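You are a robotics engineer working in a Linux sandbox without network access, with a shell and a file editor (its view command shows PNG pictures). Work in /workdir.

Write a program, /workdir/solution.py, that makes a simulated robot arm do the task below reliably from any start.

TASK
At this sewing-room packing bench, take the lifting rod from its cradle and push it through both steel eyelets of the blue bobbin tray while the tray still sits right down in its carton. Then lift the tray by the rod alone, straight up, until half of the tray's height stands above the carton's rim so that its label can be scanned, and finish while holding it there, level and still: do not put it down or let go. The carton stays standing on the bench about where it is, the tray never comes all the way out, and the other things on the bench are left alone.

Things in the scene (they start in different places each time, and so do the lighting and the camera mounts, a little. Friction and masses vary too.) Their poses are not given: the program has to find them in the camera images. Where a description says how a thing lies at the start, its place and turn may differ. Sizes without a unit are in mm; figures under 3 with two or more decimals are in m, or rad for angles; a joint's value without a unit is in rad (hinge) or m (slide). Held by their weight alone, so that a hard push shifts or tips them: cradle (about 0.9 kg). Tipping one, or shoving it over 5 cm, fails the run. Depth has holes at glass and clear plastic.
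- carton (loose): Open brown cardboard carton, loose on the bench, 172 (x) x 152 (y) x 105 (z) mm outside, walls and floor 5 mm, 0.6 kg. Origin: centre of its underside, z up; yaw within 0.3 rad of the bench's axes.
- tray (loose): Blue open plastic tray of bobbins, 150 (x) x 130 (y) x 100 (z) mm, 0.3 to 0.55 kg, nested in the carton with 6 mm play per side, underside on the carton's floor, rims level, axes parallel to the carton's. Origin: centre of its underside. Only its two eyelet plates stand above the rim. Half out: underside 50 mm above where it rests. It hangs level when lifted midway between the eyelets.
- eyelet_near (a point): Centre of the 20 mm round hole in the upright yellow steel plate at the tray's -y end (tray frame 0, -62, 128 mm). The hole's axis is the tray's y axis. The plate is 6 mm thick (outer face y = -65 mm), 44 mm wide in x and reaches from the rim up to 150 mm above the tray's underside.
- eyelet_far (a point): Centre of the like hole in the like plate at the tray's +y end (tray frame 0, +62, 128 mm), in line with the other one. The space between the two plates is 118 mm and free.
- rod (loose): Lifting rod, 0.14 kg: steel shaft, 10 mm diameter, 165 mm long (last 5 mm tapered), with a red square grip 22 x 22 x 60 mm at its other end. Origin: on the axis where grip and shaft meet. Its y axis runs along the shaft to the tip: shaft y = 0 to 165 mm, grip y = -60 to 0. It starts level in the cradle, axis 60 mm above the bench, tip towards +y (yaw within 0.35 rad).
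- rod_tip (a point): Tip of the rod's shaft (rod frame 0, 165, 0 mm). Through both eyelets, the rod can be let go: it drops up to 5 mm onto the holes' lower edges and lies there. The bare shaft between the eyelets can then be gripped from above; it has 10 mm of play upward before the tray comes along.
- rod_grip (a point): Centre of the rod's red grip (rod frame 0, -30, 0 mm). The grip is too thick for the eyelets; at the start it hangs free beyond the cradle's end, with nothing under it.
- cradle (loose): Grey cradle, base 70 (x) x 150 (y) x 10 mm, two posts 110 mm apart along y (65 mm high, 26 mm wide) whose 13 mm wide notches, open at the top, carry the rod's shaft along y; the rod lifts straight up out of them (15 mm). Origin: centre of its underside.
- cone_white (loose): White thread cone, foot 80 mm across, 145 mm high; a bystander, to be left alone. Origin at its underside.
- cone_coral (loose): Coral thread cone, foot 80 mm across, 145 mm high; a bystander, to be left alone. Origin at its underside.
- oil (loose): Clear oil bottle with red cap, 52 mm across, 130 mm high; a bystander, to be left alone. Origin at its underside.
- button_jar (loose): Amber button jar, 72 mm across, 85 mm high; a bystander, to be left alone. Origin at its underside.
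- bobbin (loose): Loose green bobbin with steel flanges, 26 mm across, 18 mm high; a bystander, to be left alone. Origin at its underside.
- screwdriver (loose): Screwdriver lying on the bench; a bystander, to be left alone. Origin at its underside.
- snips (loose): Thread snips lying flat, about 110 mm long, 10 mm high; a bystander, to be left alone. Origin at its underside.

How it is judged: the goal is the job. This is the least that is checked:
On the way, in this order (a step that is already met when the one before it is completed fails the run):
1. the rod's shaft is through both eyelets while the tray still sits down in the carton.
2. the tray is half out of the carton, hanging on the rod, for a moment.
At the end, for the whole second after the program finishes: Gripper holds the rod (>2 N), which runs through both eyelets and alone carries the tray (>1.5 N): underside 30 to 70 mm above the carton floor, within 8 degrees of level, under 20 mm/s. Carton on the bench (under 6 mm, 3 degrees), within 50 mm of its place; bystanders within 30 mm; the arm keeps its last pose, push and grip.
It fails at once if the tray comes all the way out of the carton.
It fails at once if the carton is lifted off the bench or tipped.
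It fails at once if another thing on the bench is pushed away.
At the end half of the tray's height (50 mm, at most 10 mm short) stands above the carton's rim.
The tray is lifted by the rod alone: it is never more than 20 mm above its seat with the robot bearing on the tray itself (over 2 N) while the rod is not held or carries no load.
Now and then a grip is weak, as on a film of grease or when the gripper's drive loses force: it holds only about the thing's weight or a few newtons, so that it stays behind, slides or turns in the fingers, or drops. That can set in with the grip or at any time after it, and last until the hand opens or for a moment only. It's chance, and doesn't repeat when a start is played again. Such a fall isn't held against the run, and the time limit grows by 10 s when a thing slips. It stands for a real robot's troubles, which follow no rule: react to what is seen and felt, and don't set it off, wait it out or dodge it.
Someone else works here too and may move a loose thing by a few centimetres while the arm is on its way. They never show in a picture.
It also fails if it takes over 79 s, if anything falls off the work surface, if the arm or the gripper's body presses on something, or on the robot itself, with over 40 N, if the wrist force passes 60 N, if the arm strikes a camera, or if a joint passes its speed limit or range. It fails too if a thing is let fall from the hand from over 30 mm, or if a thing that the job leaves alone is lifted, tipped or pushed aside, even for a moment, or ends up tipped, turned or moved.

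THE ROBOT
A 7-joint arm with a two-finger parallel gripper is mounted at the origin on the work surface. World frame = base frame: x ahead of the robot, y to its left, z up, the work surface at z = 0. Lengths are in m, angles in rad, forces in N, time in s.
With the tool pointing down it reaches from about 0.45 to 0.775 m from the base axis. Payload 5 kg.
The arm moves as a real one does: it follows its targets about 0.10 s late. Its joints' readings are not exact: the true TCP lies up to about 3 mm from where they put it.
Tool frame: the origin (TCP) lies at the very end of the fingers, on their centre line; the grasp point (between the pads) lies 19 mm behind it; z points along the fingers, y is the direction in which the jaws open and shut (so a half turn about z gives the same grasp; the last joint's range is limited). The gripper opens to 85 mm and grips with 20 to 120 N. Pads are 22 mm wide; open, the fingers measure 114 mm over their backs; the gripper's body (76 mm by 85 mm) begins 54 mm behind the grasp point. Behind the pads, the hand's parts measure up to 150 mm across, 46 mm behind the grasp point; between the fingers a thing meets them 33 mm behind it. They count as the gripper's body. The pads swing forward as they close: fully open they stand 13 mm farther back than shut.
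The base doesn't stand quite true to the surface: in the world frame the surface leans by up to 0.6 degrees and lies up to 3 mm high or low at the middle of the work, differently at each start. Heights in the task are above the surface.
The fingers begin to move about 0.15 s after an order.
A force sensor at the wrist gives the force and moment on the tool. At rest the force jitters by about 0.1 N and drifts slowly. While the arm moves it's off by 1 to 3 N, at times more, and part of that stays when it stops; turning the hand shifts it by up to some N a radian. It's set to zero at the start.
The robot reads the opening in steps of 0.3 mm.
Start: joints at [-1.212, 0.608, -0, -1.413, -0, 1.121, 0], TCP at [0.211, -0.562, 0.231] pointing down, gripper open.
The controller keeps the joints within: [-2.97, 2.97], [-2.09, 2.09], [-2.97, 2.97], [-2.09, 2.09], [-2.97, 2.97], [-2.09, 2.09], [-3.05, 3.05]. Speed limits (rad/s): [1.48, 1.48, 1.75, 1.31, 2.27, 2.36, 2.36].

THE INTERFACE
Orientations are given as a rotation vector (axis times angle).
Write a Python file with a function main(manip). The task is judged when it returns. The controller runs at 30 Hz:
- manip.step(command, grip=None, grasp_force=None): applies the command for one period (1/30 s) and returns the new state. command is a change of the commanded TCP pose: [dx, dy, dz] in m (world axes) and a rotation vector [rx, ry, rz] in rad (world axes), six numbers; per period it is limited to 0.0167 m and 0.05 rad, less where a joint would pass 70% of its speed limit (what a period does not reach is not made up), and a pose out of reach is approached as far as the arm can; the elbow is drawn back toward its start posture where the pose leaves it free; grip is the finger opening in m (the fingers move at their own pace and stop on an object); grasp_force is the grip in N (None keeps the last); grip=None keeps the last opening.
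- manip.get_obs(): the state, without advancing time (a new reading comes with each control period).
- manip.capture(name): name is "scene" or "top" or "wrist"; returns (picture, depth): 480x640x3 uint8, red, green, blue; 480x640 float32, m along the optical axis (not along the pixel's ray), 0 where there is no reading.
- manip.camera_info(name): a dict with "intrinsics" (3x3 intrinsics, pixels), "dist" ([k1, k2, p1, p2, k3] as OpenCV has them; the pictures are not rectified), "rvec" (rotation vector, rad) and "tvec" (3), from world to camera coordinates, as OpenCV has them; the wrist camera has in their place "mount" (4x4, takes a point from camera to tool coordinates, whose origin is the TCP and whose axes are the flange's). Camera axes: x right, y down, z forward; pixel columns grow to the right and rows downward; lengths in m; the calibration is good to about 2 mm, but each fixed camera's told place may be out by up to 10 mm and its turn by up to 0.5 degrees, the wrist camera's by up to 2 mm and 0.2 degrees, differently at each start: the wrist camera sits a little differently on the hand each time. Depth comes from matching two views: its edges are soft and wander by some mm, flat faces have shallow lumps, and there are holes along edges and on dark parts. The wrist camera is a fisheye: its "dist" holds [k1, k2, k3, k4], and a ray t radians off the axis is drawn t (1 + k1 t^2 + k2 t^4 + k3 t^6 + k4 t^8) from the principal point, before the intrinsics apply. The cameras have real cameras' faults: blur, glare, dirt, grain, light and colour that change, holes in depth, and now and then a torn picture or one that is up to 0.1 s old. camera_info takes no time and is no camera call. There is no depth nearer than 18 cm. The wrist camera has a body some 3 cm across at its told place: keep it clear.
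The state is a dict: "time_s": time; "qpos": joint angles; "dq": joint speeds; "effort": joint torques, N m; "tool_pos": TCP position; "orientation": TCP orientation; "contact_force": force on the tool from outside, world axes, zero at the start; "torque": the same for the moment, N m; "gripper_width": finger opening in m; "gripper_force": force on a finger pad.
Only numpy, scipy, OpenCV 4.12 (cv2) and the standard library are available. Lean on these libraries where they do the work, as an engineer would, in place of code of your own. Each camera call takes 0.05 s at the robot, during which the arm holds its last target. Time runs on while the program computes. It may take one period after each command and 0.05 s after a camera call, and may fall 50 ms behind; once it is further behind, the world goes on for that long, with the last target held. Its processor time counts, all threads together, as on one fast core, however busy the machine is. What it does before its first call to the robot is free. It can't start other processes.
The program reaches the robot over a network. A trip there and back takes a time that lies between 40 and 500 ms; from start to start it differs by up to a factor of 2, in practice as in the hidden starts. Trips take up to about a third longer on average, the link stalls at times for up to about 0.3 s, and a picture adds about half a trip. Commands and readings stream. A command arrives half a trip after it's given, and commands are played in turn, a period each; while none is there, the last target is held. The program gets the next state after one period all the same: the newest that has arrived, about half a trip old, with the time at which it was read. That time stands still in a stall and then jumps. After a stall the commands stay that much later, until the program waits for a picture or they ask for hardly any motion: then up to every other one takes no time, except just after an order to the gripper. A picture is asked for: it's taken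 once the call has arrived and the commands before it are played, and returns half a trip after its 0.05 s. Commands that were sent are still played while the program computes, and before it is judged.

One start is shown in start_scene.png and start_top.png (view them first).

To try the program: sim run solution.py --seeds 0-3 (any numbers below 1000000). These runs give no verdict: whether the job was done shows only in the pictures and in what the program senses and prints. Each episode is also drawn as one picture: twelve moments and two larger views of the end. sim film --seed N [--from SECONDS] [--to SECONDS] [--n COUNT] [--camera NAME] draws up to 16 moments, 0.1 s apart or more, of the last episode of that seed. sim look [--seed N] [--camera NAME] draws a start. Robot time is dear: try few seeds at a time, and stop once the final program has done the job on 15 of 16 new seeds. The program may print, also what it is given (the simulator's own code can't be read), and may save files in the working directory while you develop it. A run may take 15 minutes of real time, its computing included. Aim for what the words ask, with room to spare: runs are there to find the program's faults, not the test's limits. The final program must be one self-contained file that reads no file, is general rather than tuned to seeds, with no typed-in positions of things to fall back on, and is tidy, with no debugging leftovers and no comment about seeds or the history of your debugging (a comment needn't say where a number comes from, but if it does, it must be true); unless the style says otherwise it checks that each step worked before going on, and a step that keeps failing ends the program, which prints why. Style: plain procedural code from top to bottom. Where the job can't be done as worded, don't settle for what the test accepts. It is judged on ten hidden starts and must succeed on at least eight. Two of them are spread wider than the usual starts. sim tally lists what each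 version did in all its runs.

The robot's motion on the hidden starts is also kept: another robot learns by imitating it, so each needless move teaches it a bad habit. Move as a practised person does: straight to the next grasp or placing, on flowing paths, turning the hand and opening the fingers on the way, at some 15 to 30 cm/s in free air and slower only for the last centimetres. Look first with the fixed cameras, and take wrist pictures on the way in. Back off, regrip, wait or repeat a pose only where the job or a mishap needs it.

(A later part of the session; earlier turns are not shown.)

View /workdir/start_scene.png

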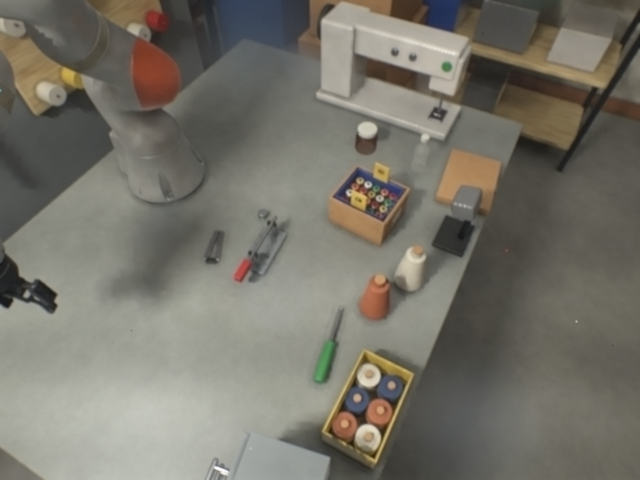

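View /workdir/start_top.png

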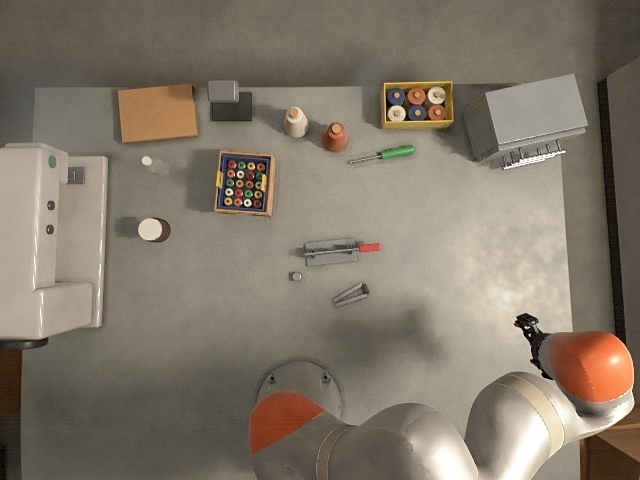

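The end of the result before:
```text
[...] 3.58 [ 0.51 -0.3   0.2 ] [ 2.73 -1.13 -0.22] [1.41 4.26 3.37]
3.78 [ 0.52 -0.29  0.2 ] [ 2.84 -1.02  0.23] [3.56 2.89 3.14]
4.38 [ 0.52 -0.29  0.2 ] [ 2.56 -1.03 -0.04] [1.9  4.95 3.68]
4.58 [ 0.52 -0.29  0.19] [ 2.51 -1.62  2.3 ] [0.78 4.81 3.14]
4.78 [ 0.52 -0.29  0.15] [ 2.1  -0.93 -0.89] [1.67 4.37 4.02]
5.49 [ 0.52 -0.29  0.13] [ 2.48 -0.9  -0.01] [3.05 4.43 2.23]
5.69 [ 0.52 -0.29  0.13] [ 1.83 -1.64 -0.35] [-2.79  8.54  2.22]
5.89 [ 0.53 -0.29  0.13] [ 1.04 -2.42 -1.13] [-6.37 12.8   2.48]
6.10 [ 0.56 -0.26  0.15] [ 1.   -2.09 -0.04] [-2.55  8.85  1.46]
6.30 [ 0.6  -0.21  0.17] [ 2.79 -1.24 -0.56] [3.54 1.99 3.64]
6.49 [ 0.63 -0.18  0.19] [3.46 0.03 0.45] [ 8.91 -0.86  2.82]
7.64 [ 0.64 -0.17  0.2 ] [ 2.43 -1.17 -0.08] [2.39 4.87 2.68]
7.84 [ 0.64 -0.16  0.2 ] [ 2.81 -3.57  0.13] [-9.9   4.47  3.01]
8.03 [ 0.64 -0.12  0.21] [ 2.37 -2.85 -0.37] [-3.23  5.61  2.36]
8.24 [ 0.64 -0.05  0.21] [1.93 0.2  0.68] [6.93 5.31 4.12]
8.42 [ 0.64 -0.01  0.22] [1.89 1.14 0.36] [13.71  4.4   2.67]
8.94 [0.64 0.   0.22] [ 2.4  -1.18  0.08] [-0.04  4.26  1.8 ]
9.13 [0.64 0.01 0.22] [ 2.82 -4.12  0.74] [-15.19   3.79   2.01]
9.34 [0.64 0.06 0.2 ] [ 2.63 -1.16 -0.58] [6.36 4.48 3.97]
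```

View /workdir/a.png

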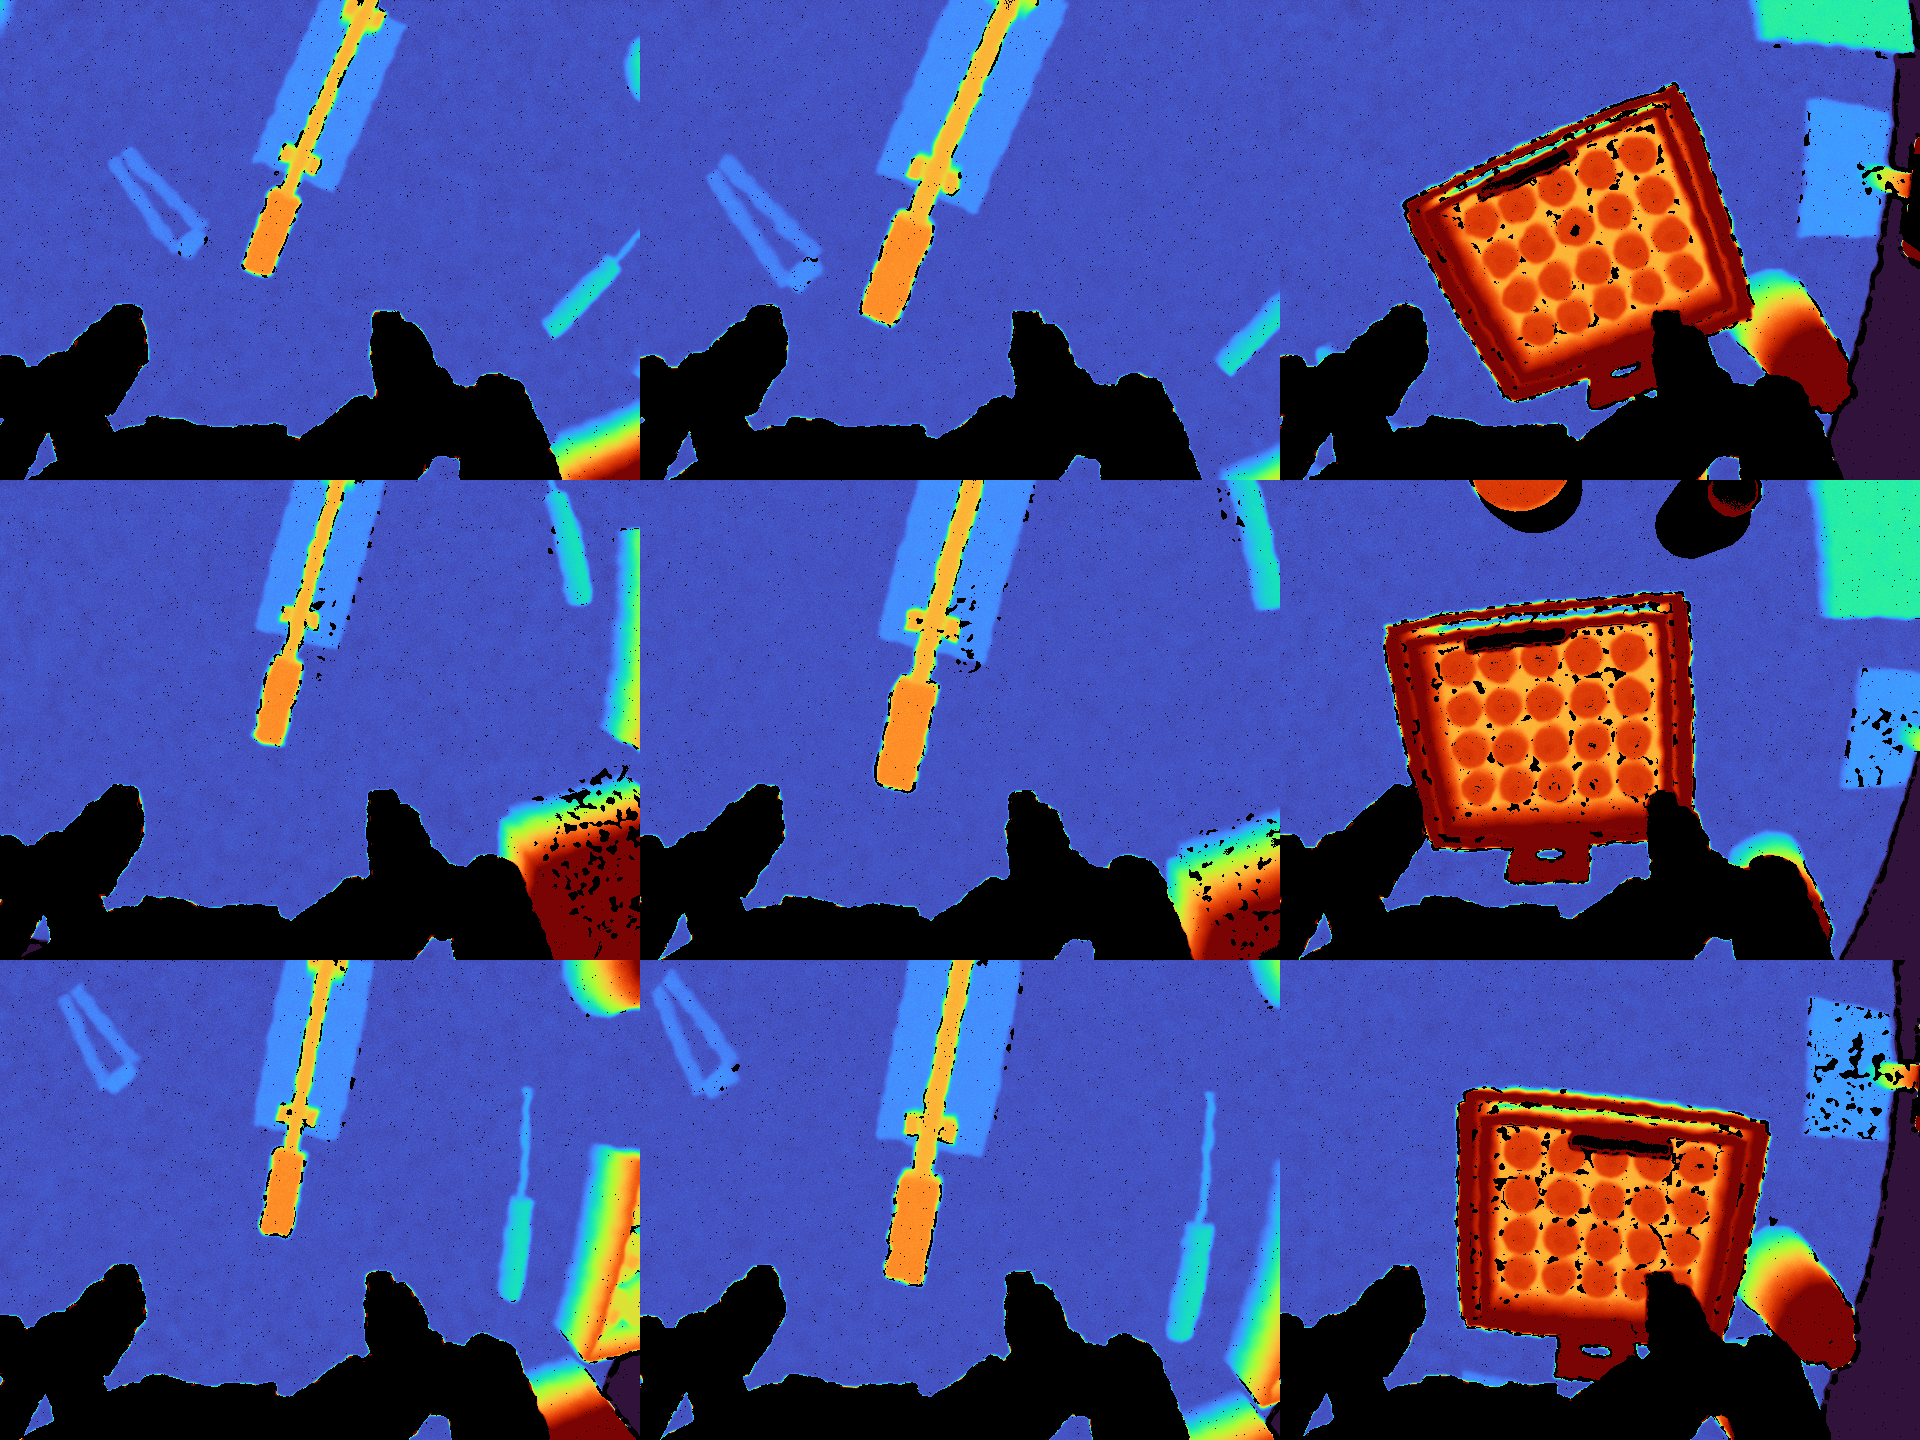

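```bash
cd /workdir; cat > part1.py <<'E'
"""Thread the lifting rod through the tray's eyelets and hold the tray half out of its carton.

Poses are 4x4 matrices. The hand's frame has its origin at the TCP, x along the jaws' travel,
y towards the wrist camera and z up the fingers, so it is parallel to the frame of a held rod.
"""
from types import SimpleNamespace

import cv2
import numpy as np
from scipy.ndimage import convolve1d, map_coordinates
from scipy.spatial import cKDTree
from scipy.spatial.transform import Rotation

cv2.setNumThreads(1)

# The things, each in its own frame (m).
SEAT = 0.005                    # the tray's underside above the bench
TRAY_X, TRAY_Y, RIM = 0.075, 0.065, 0.100
PLATE_X, PLATE_THICK, PLATE_TOP = 0.022, 0.006, 0.150
HOLE_Y, HOLE_Z, HOLE_PLAY = 0.062, 0.128, 0.005
SHAFT, SHAFT_R = 0.165, 0.005
GRIP, GRIP_R = 0.060, 0.011
CRADLE_Z = 0.060

X, Y, Z, YAW, PITCH, ROLL = range(6)
TOOL_TO_HAND = np.array([[0, 1, 0, 0], [1, 0, 0, 0], [0, 0, -1, 0], [0, 0, 0, 1.0]])
inv, norm = np.linalg.inv, np.linalg.norm


# ---------------------------------------------------------------- geometry

def pose(x=0.0, y=0.0, z=0.0, yaw=0.0, pitch=0.0, roll=0.0):
    """Yaw is about z, pitch about x (a rod's tip goes up), roll about y."""
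    T = np.eye(4)
    T[:3, :3] = Rotation.from_euler("ZXY", [yaw, pitch, roll]).as_matrix()
    T[:3, 3] = x, y, z
    return T


def coords(T):
    return np.r_[T[:3, 3], Rotation.from_matrix(T[:3, :3]).as_euler("ZXY")]


def apply(T, points):
    return np.asarray(points) @ T[:3, :3].T + T[:3, 3]


def unit(v):
    return v / (norm(v, axis=-1, keepdims=True) + 1e-12)


def on_bench(bench, T, height):
    """The pose T, made level with the bench and put at the given height above it."""
    c = coords(inv(bench) @ T)
    return bench @ pose(c[X], c[Y], height, c[YAW])


# ---------------------------------------------------------------- pictures

def pixel_rays(info):
    """Rays of unit depth through every second pixel."""
    v, u = np.mgrid[:480:2, :640:2]
    lens = cv2.fisheye if "mount" in info else cv2
    rays = lens.undistortPoints(np.float32(np.dstack([u, v])).reshape(-1, 1, 2),
                                np.array(info["intrinsics"]), np.array(info["dist"]))
    return np.dstack([rays.reshape(240, 320, 2), np.ones((240, 320))])


def fit_bench(points):
    """The frame of the bench's surface, or None if too little of it is seen."""
    points = points[(abs(points[:, 2]) < 0.03) & (norm(points[:, :2], axis=1) < 0.9)]
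    if len(points) < 300:
        return None
    A, z = np.c_[points[:, :2], np.ones(len(points))], points[:, 2]
    miss = z - np.median(z)
    for _ in range(6):
        keep = abs(miss) <= 2.5 * np.median(abs(miss))
        plane = np.linalg.lstsq(A[keep], z[keep], rcond=None)[0]
        miss = z - A @ plane
    return pose(z=plane[2], pitch=plane[1], roll=-plane[0])


def make_view(picture, depth, info, rays, camera):
    """A picture with its colour channels, its points in the world and the bench as it shows it."""
    r, g, b = cv2.split(cv2.GaussianBlur(np.float32(picture), (0, 0), 0.6))
    points = apply(camera, rays * depth[::2, ::2, None])
    valid = depth[::2, ::2] > 0
    return SimpleNamespace(
        info=info, camera=camera, depth=depth, points=points, valid=valid,
        bench=fit_bench(points[::3, ::3][valid[::3, ::3]]),
        is_red=(r - g > 0.2 * r + 8) & (abs(g - b) < 0.3 * (r - g)),
        channels={"red": (r - g) / (r + g + 40), "yellow": (g - b) / (g + b + 40),
                  "blue": (b - r) / 255, "steel": np.sqrt((r + g + b) / 765)})


def project(view, points):
    """Pixel columns and rows of world points."""
    p = apply(inv(view.camera), points)
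    xy = p[..., :2] / np.maximum(p[..., 2:], 1e-3)
    r = norm(xy, axis=-1, keepdims=True) + 1e-9
    K, k = np.array(view.info["intrinsics"]), view.info["dist"]
    t = np.arctan(r) if "mount" in view.info else r
    return xy * t * (1 + k[0] * t**2 + k[1] * t**4) / r * np.diag(K)[:2] + K[:2, 2]


def sample(image, pixels, order=1):
    """The image's values at the pixels; NaN outside it."""
    return map_coordinates(image, [pixels[..., 1], pixels[..., 0]], order=order, cval=np.nan)


# ---------------------------------------------------------------- outlines and their fit
# An outline is a list of edges: (colour channel, points, direction, outward direction).

def edge(channel, a, b, outward, spacing=0.004):
    a, b = np.array(a, float), np.array(b, float)
    count = max(2, round(norm(b - a) / spacing))
    return channel, np.linspace(a, b, count + 2)[1:-1], unit(b - a), np.array(outward, float)


def box_outline(channel, low, high, eye):
    """The edges of a box that lie between a face turned to the eye and one turned away."""
    ends, edges = np.array([low, high]), []
    facing = np.array([eye < ends[0], eye > ends[1]])
    for i, j in (0, 1), (0, 2), (1, 2):
        for side_i, side_j in np.ndindex(2, 2):
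            if facing[side_i, i] != facing[side_j, j]:
                line, outward = ends.copy(), np.zeros(3)
                line[:, i], line[:, j] = ends[side_i, i], ends[side_j, j]
                outward[[i, j]] = 2 * side_i - 1, 2 * side_j - 1
                edges.append(edge(channel, *line, outward))
    return edges


def tray_outline(eye):
    edges = []
    for s in -1, 1:
        edges.append(edge("blue", (s * TRAY_X, -TRAY_Y, RIM), (s * TRAY_X, TRAY_Y, RIM), (s, 0, 0)))
        for t in -1, 1:
            edges.append(edge("blue", (t * 0.03, s * TRAY_Y, RIM), (t * TRAY_X, s * TRAY_Y, RIM), (0, s, 0)))
        edges += box_outline("yellow", (-PLATE_X, s * HOLE_Y - PLATE_THICK / 2, RIM),
                             (PLATE_X, s * HOLE_Y + PLATE_THICK / 2, PLATE_TOP), eye)
    return edges


def grip_outline(eye):
    return box_outline("red", (-GRIP_R, -GRIP, -GRIP_R), (GRIP_R, 0, GRIP_R), eye)


def shaft_outline(eye):
    side = SHAFT_R * unit(np.cross([0, 1, 0], eye))
    return [edge("steel", s * side + (0, 0.005, 0), s * side + (0, SHAFT - 0.005, 0), unit(s * side), 0.003)
            for s in (-1, 1)]


def rod_outline(eye):
    return grip_outline(eye) + shaft_outline(eye)


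def edge_strengths(view, outline, T, offsets):
    """The outline's points, their pixels and outward normals, and the contrast at offsets along these."""
    edges = outline(apply(inv(T), view.camera[:3, 3]))
    counts = [len(e[1]) for e in edges]
    points = np.vstack([e[1] for e in edges])
    names, along, outward = (np.repeat([e[i] for e in edges], counts, axis=0) for i in (0, 2, 3))
    pixels, ahead, outside = project(view, apply(T, [points, points + 1e-3 * along, points + 1e-3 * outward]))
    normals = unit(ahead - pixels) @ [[0, 1], [-1, 0]]
    normals *= np.sign(np.sum(normals * (outside - pixels), axis=1, keepdims=True))
    strength = np.zeros((len(points), len(offsets)))
    for name in set(names):
        pick = names == name
        inner, outer = (sample(view.channels[name],
                               pixels[pick, None] + (offsets[:, None] + s) * normals[pick, None])
                        for s in (-0.7, 0.7))
        strength[pick] = abs(inner - outer) if name == "steel" else inner - outer
    seen = np.isfinite(strength).all(axis=1)
    return points[seen], pixels[seen], normals[seen], strength[seen]


def fit_outline(view, outline, T, free, reaches):
    """Move T in its free coordinates onto the edges within reach (pixels).

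    Returns the pose and the share of the outline that lies on an edge.
    """
    share = 0.0
    nudges = [pose(*np.eye(6)[i] * 1e-4) for i in free]
    for reach in reaches:
        offsets = np.arange(-reach, reach + 0.01, 0.25)
        points, pixels, normals, strength = edge_strengths(view, outline, T, offsets)
        gap, peak = offsets[strength.argmax(axis=1)], strength.max(axis=1)
        found = (peak > 0.012) & (abs(gap) < reach)
        if found.sum() < 10:
            return T, 0.0
        J = np.stack([np.sum((project(view, apply(T @ n, points)) - pixels) * normals, axis=1) / 1e-4
                      for n in nudges], axis=1)
        miss, change = gap, np.zeros(6)
        for scale in np.geomspace(reach, max(0.6, reach / 6), 5):
            weight = found * np.clip(peak / 0.06, 0, 1) / (1 + (miss / scale) ** 2) ** 2
            change[free] = np.linalg.solve((J.T * weight) @ J + 100 * np.eye(len(free)), (J.T * weight) @ gap)
            miss = gap - J @ change[free]
        T, share = T @ pose(*change), np.mean(found & (abs(miss) < 1.2))
    return T, share


# ---------------------------------------------------------------- finding the things

def spot_carton(view):
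    """Rough place of the broadest bluish thing of the carton's height in the top view."""
    height = apply(inv(view.bench), view.points)[..., 2]
    level = view.valid & (height > 0.055) & (height < 0.125) & (norm(view.points[..., :2], axis=-1) < 0.9)
    blue = np.maximum(view.channels["blue"][::2, ::2] - np.median(view.channels["blue"][::8, ::8]), 0)
    score = cv2.GaussianBlur(np.float32(level), (0, 0), 9) ** 3 * cv2.blur(np.float32(blue * level), (45, 45))
    pixel = np.unravel_index(np.argmax(score * level), score.shape)
    return pose(*view.points[pixel])


def find_tray(view, guess):
    """The seated tray's pose within some 6 cm of the guess, or None."""
    cell, half, search = 0.002, 60, 32
    start = on_bench(view.bench, guess, SEAT)
    gy, gx = np.mgrid[-half - search:half + search + 1, -half - search:half + search + 1] * cell
    plan = sample(view.channels["blue"], project(view, apply(start, np.dstack([gx, gy, 0 * gx + RIM]))))
    plan = np.nan_to_num(plan)
    beyond = np.maximum(abs(gx) - TRAY_X, abs(gy) - TRAY_Y)[search:-search, search:-search]
    blue_rim, brown_rim = np.exp(-((beyond + 0.002) / 0.003) ** 2), np.exp(-((beyond - 0.008) / 0.004) ** 2)
    rims = np.float32(blue_rim / blue_rim.sum() - brown_rim / brown_rim.sum())
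    matches = []
    for yaw in np.arange(-0.7, 0.71, 0.04):
        turned = cv2.warpAffine(rims, cv2.getRotationMatrix2D((half, half), -np.degrees(yaw), 1), rims.shape)
        _, score, _, (i, j) = cv2.minMaxLoc(cv2.matchTemplate(plan, turned, cv2.TM_CCORR))
        matches.append((score, (i - search) * cell, (j - search) * cell, 0, yaw))
    reaches = (10, 5, 3) if "mount" in view.info else (2.5, 2, 2)
    tray, share = fit_outline(view, tray_outline, start @ pose(*max(matches)[1:]), [X, Y, YAW], reaches)
    return tray if share > 0.35 else None


def spot_grip(view, heading):
    """Rough level pose of the red grip's centre, y within a quarter turn of the heading, or None."""
    mask = cv2.morphologyEx(np.uint8(view.is_red), cv2.MORPH_OPEN, np.ones((3, 3)))
    count, labels, stats, _ = cv2.connectedComponentsWithStats(mask)
    blobs = []
    for label in 1 + np.flatnonzero(stats[1:count, cv2.CC_STAT_AREA] > 60):
        points = view.points[(labels[::2, ::2] == label) & view.valid]
        if len(points) < 8:
            continue
        top, eye = np.percentile(points[:, 2], 60), view.camera[:3, 3]
        flat = eye + (points - eye) * (top - eye[2]) / (points[:, 2:] - eye[2])
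        centre, size, angle = cv2.minAreaRect(np.float32(flat[:, :2] * 1000))
        misfit = abs(max(size) / 1000 - GRIP) + 1.5 * abs(min(size) / 1000 - 2 * GRIP_R)
        if misfit < 0.035 and top < 0.2 and norm(centre) < 850:
            yaw = np.radians(angle + 90 * (size[0] > size[1]))
            yaw = heading + (yaw - heading + np.pi / 2) % np.pi - np.pi / 2
            blobs.append((misfit, centre[0] / 1000, centre[1] / 1000, top - GRIP_R, yaw))
    return pose(*min(blobs)[1:]) if blobs else None


def trace_shaft(view, grip):
    """The rod's rough pose, from the ridge in the wrist depth that runs out of the grip, or None."""
    turns = np.arange(-0.3, 0.31, 0.02)
    yaw, pitch = (a.ravel() for a in np.meshgrid(np.r_[turns, turns + np.pi], np.arange(-0.9, 0.91, 0.03)))
    along = np.c_[-np.sin(yaw) * np.cos(pitch), np.cos(yaw) * np.cos(pitch), np.sin(pitch)]
    across = np.c_[np.cos(yaw), np.sin(yaw), 0 * yaw]
    axis = along[:, None] * np.linspace(0.04, 0.18, 12)[:, None]
    spots = apply(grip, [axis + side * across[:, None] for side in (0, -0.011, 0.011)])
    depth = sample(view.depth, project(view, spots), order=0)
    behind = depth - apply(inv(view.camera), spots)[..., 2]
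    on_ridge = np.nan_to_num(np.exp(-((behind[0] + SHAFT_R) / 0.005) ** 2))
    score = np.mean(on_ridge * np.mean(behind[1:] > behind[0] + 0.004, axis=0), axis=1)
    best = score.argmax()
    return grip @ pose(yaw=yaw[best], pitch=pitch[best]) @ pose(y=GRIP / 2) if score[best] > 0.2 else None


def fit_rod_height(view, rod):
    """Correct the rod's height and pitch from the depth along its back."""
    y = np.r_[np.linspace(-0.052, -0.008, 20), np.linspace(0.012, 0.155, 50)]
    spots = apply(rod, np.c_[0 * y, y, np.where(y < 0, GRIP_R, SHAFT_R)])
    eye = view.camera[:3, 3]
    ratio = sample(view.depth, project(view, spots), order=0) / apply(inv(view.camera), spots)[:, 2]
    rise = (ratio - 1) * ((spots - eye) @ rod[:3, 2])
    line = np.zeros(2)
    for limit in 0.010, 0.004, 0.002:
        keep = abs(rise - np.polyval(line, y)) < limit
        if keep.sum() < 15:
            return rod
        line = np.polyfit(y[keep], rise[keep], 1)
    return rod @ pose(z=line[1], pitch=line[0])


def find_rod(view, heading):
    """The pose of the loose rod in a wrist view, however it lies, or None."""
    grip = spot_grip(view, heading)
    rod = None if grip is None else trace_shaft(view, grip)
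    if rod is None:
        return None
    for reaches in (8, 5), (4, 3):
        rod, _ = fit_outline(view, rod_outline, rod, [X, Y, YAW], reaches)
        rod = fit_rod_height(view, rod)
    lie = coords(inv(view.bench) @ rod)
    if abs(lie[Z] - CRADLE_Z) < 0.003 and abs(lie[PITCH]) < 0.025:
        rod = on_bench(view.bench, rod, CRADLE_Z)
    rod, share = fit_outline(view, rod_outline, rod, [X, Y, YAW], (3,))
    return rod if share > 0.4 else None
E
cat > t1.py <<'E'
import pickle,glob,time,part1
from part1 import *
np.set_printoptions(precision=1,suppress=True,linewidth=160)
def hand(o):
    T=np.eye(4);T[:3,:3]=Rotation.from_rotvec(o['orientation']).as_matrix();T[:3,3]=o['tool_pos'];return T@TOOL_TO_HAND
def V(d):
    i=d['info']
    if 'mount' in i: c=hand(d['o'])@TOOL_TO_HAND@i['mount']
    else: c=np.eye(4);c[:3,:3]=cv2.Rodrigues(i['rvec'])[0];c[:3,3]=i['tvec'];c=inv(c)
    v=make_view(d['im'],d['dep'],i,pixel_rays(i),c); v.im=d['im']; v.hand=hand(d['o']); return v
def draw(v,items,size=480,pad=15):
    P=np.vstack([project(v,apply(T,e[1])) for o,T in items for e in o(apply(inv(T),v.camera[:3,3]))])
    P=P[(P>0).all(1)&(P<[640,480]).all(1)]
    c=(P.min(0)+P.max(0))/2; s=size/(np.ptp(P,axis=0).max()+2*pad); M=np.c_[np.eye(2)*s,size/2-c*s]
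    im=cv2.warpAffine(v.im[...,::-1],M,(size,size),flags=cv2.INTER_CUBIC)
    for p in P*s+M[:,2]: cv2.circle(im,tuple(np.int32(p*8)),8,(0,255,0),-1,cv2.LINE_AA,3)
    return im
def grid(I,n,f='a.png'):
    I=I+[I[0]*0]*(-len(I)%n); cv2.imwrite(f,np.vstack([np.hstack(I[i:i+n]) for i in range(0,len(I),n)]))
def bobbins(v,T,full=False):
    from scipy.optimize import minimize
    g=np.array([(i,j,0) for i in range(-2,3) for j in (-1.5,-.5,.5,1.5)]); a=np.arange(16)*np.pi/8; c=np.c_[np.cos(a),np.sin(a),0*a]
    im=cv2.GaussianBlur(np.float32(v.im).mean(2),(0,0),.7 if 'rvec' in v.info else 2)
    def f(x):
        x=x/1e3; q=np.array([.026,.026,.08])+(x[3:] if full else 0)
        G=g*[q[0],q[1],0]+[0,0,q[2]]; U=T@pose(x[0],x[1],0,x[2]*10)
        s=lambda r:np.nanmean(sample(im,project(v,apply(U,G[:,None]+r*c))))
        return -(s(.008)-s(.012)+.3*(s(.006)-s(.002)))
    n=6 if full else 3
    return minimize(f,np.zeros(n),method='Nelder-Mead',options=dict(initial_simplex=np.r_[np.zeros((1,n)),np.eye(n)],xatol=.02)).x
fo=fit_outline; S=[0]
def f2(*a):
    r=fo(*a); S[0]=round(r[1],2); return r
part1.fit_outline=f2
if __name__=='__main__':
  I=[]
  for f in sorted(glob.glob('d/[qs]_*')):
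    D,L=pickle.load(open(f,'rb')); print(f)
    for d in D:
        if d['n']=='scene': continue
        v=V(d); t=time.time()
        if d['n']=='top' or 'tray' in d['tag']:
            T=find_tray(v,spot_carton(v) if d['tag']=='start' else T); print(' tray',d['n'],d['tag'],coords(T)*1e3,S,'%.3f'%(time.time()-t),bobbins(v,T,d['n']!='top'))
            if d['tag'] in('start','tray_b'): I.append(draw(v,[(tray_outline,T)],380))
        if d['tag']=='start':
            g=on_bench(v.bench,spot_grip(v,0)@pose(y=.03),.06); g2,s=fo(v,grip_outline,g,[X,Y,YAW],(3,2,2)); print(' grip',coords(g)*1e3,coords(g2)*1e3,s); I.append(draw(v,[(rod_outline,g2)],380))
        if 'rod' in d['tag']:
            r=find_rod(v,0); print(' rod',coords(r)*1e3,S,'%.3f'%(time.time()-t),coords(inv(r)@fit_rod_height(v,r))*1e3)
            if 'lo' in d['tag']: I.append(draw(v,[(rod_outline,r)],380))
  grid(I,5)
E
OMP_NUM_THREADS=1 python3 t1.py
```

View /workdir/a.png

```text
d/q_38634.pkl
 tray top start [666.9 157.4   3.9 393.7  -1.7   6.5] [np.float64(0.59)] 0.060 [-1.7 -1.2  0.8]
 grip [ 396.8 -229.7   61.9 -344.2   -5.6    3.7] [ 397.  -229.    61.9 -334.4   -5.6    3.8] 0.9074074074074074
Traceback (most recent call last):
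  File "/workdir/t1.py", line 48, in <module>
    r=find_rod(v,0); print(' rod',coords(r)*1e3,S,'%.3f'%(time.time()-t),coords(inv(r)@fit_rod_height(v,r))*1e3)
                                  ~~~~~~^^^
  File "/workdir/part1.py", line 41, in coords
    return np.r_[T[:3, 3], Rotation.from_matrix(T[:3, :3]).as_euler("ZXY")]
                 ~^^^^^^^
TypeError: 'NoneType' object is not subscriptable
```

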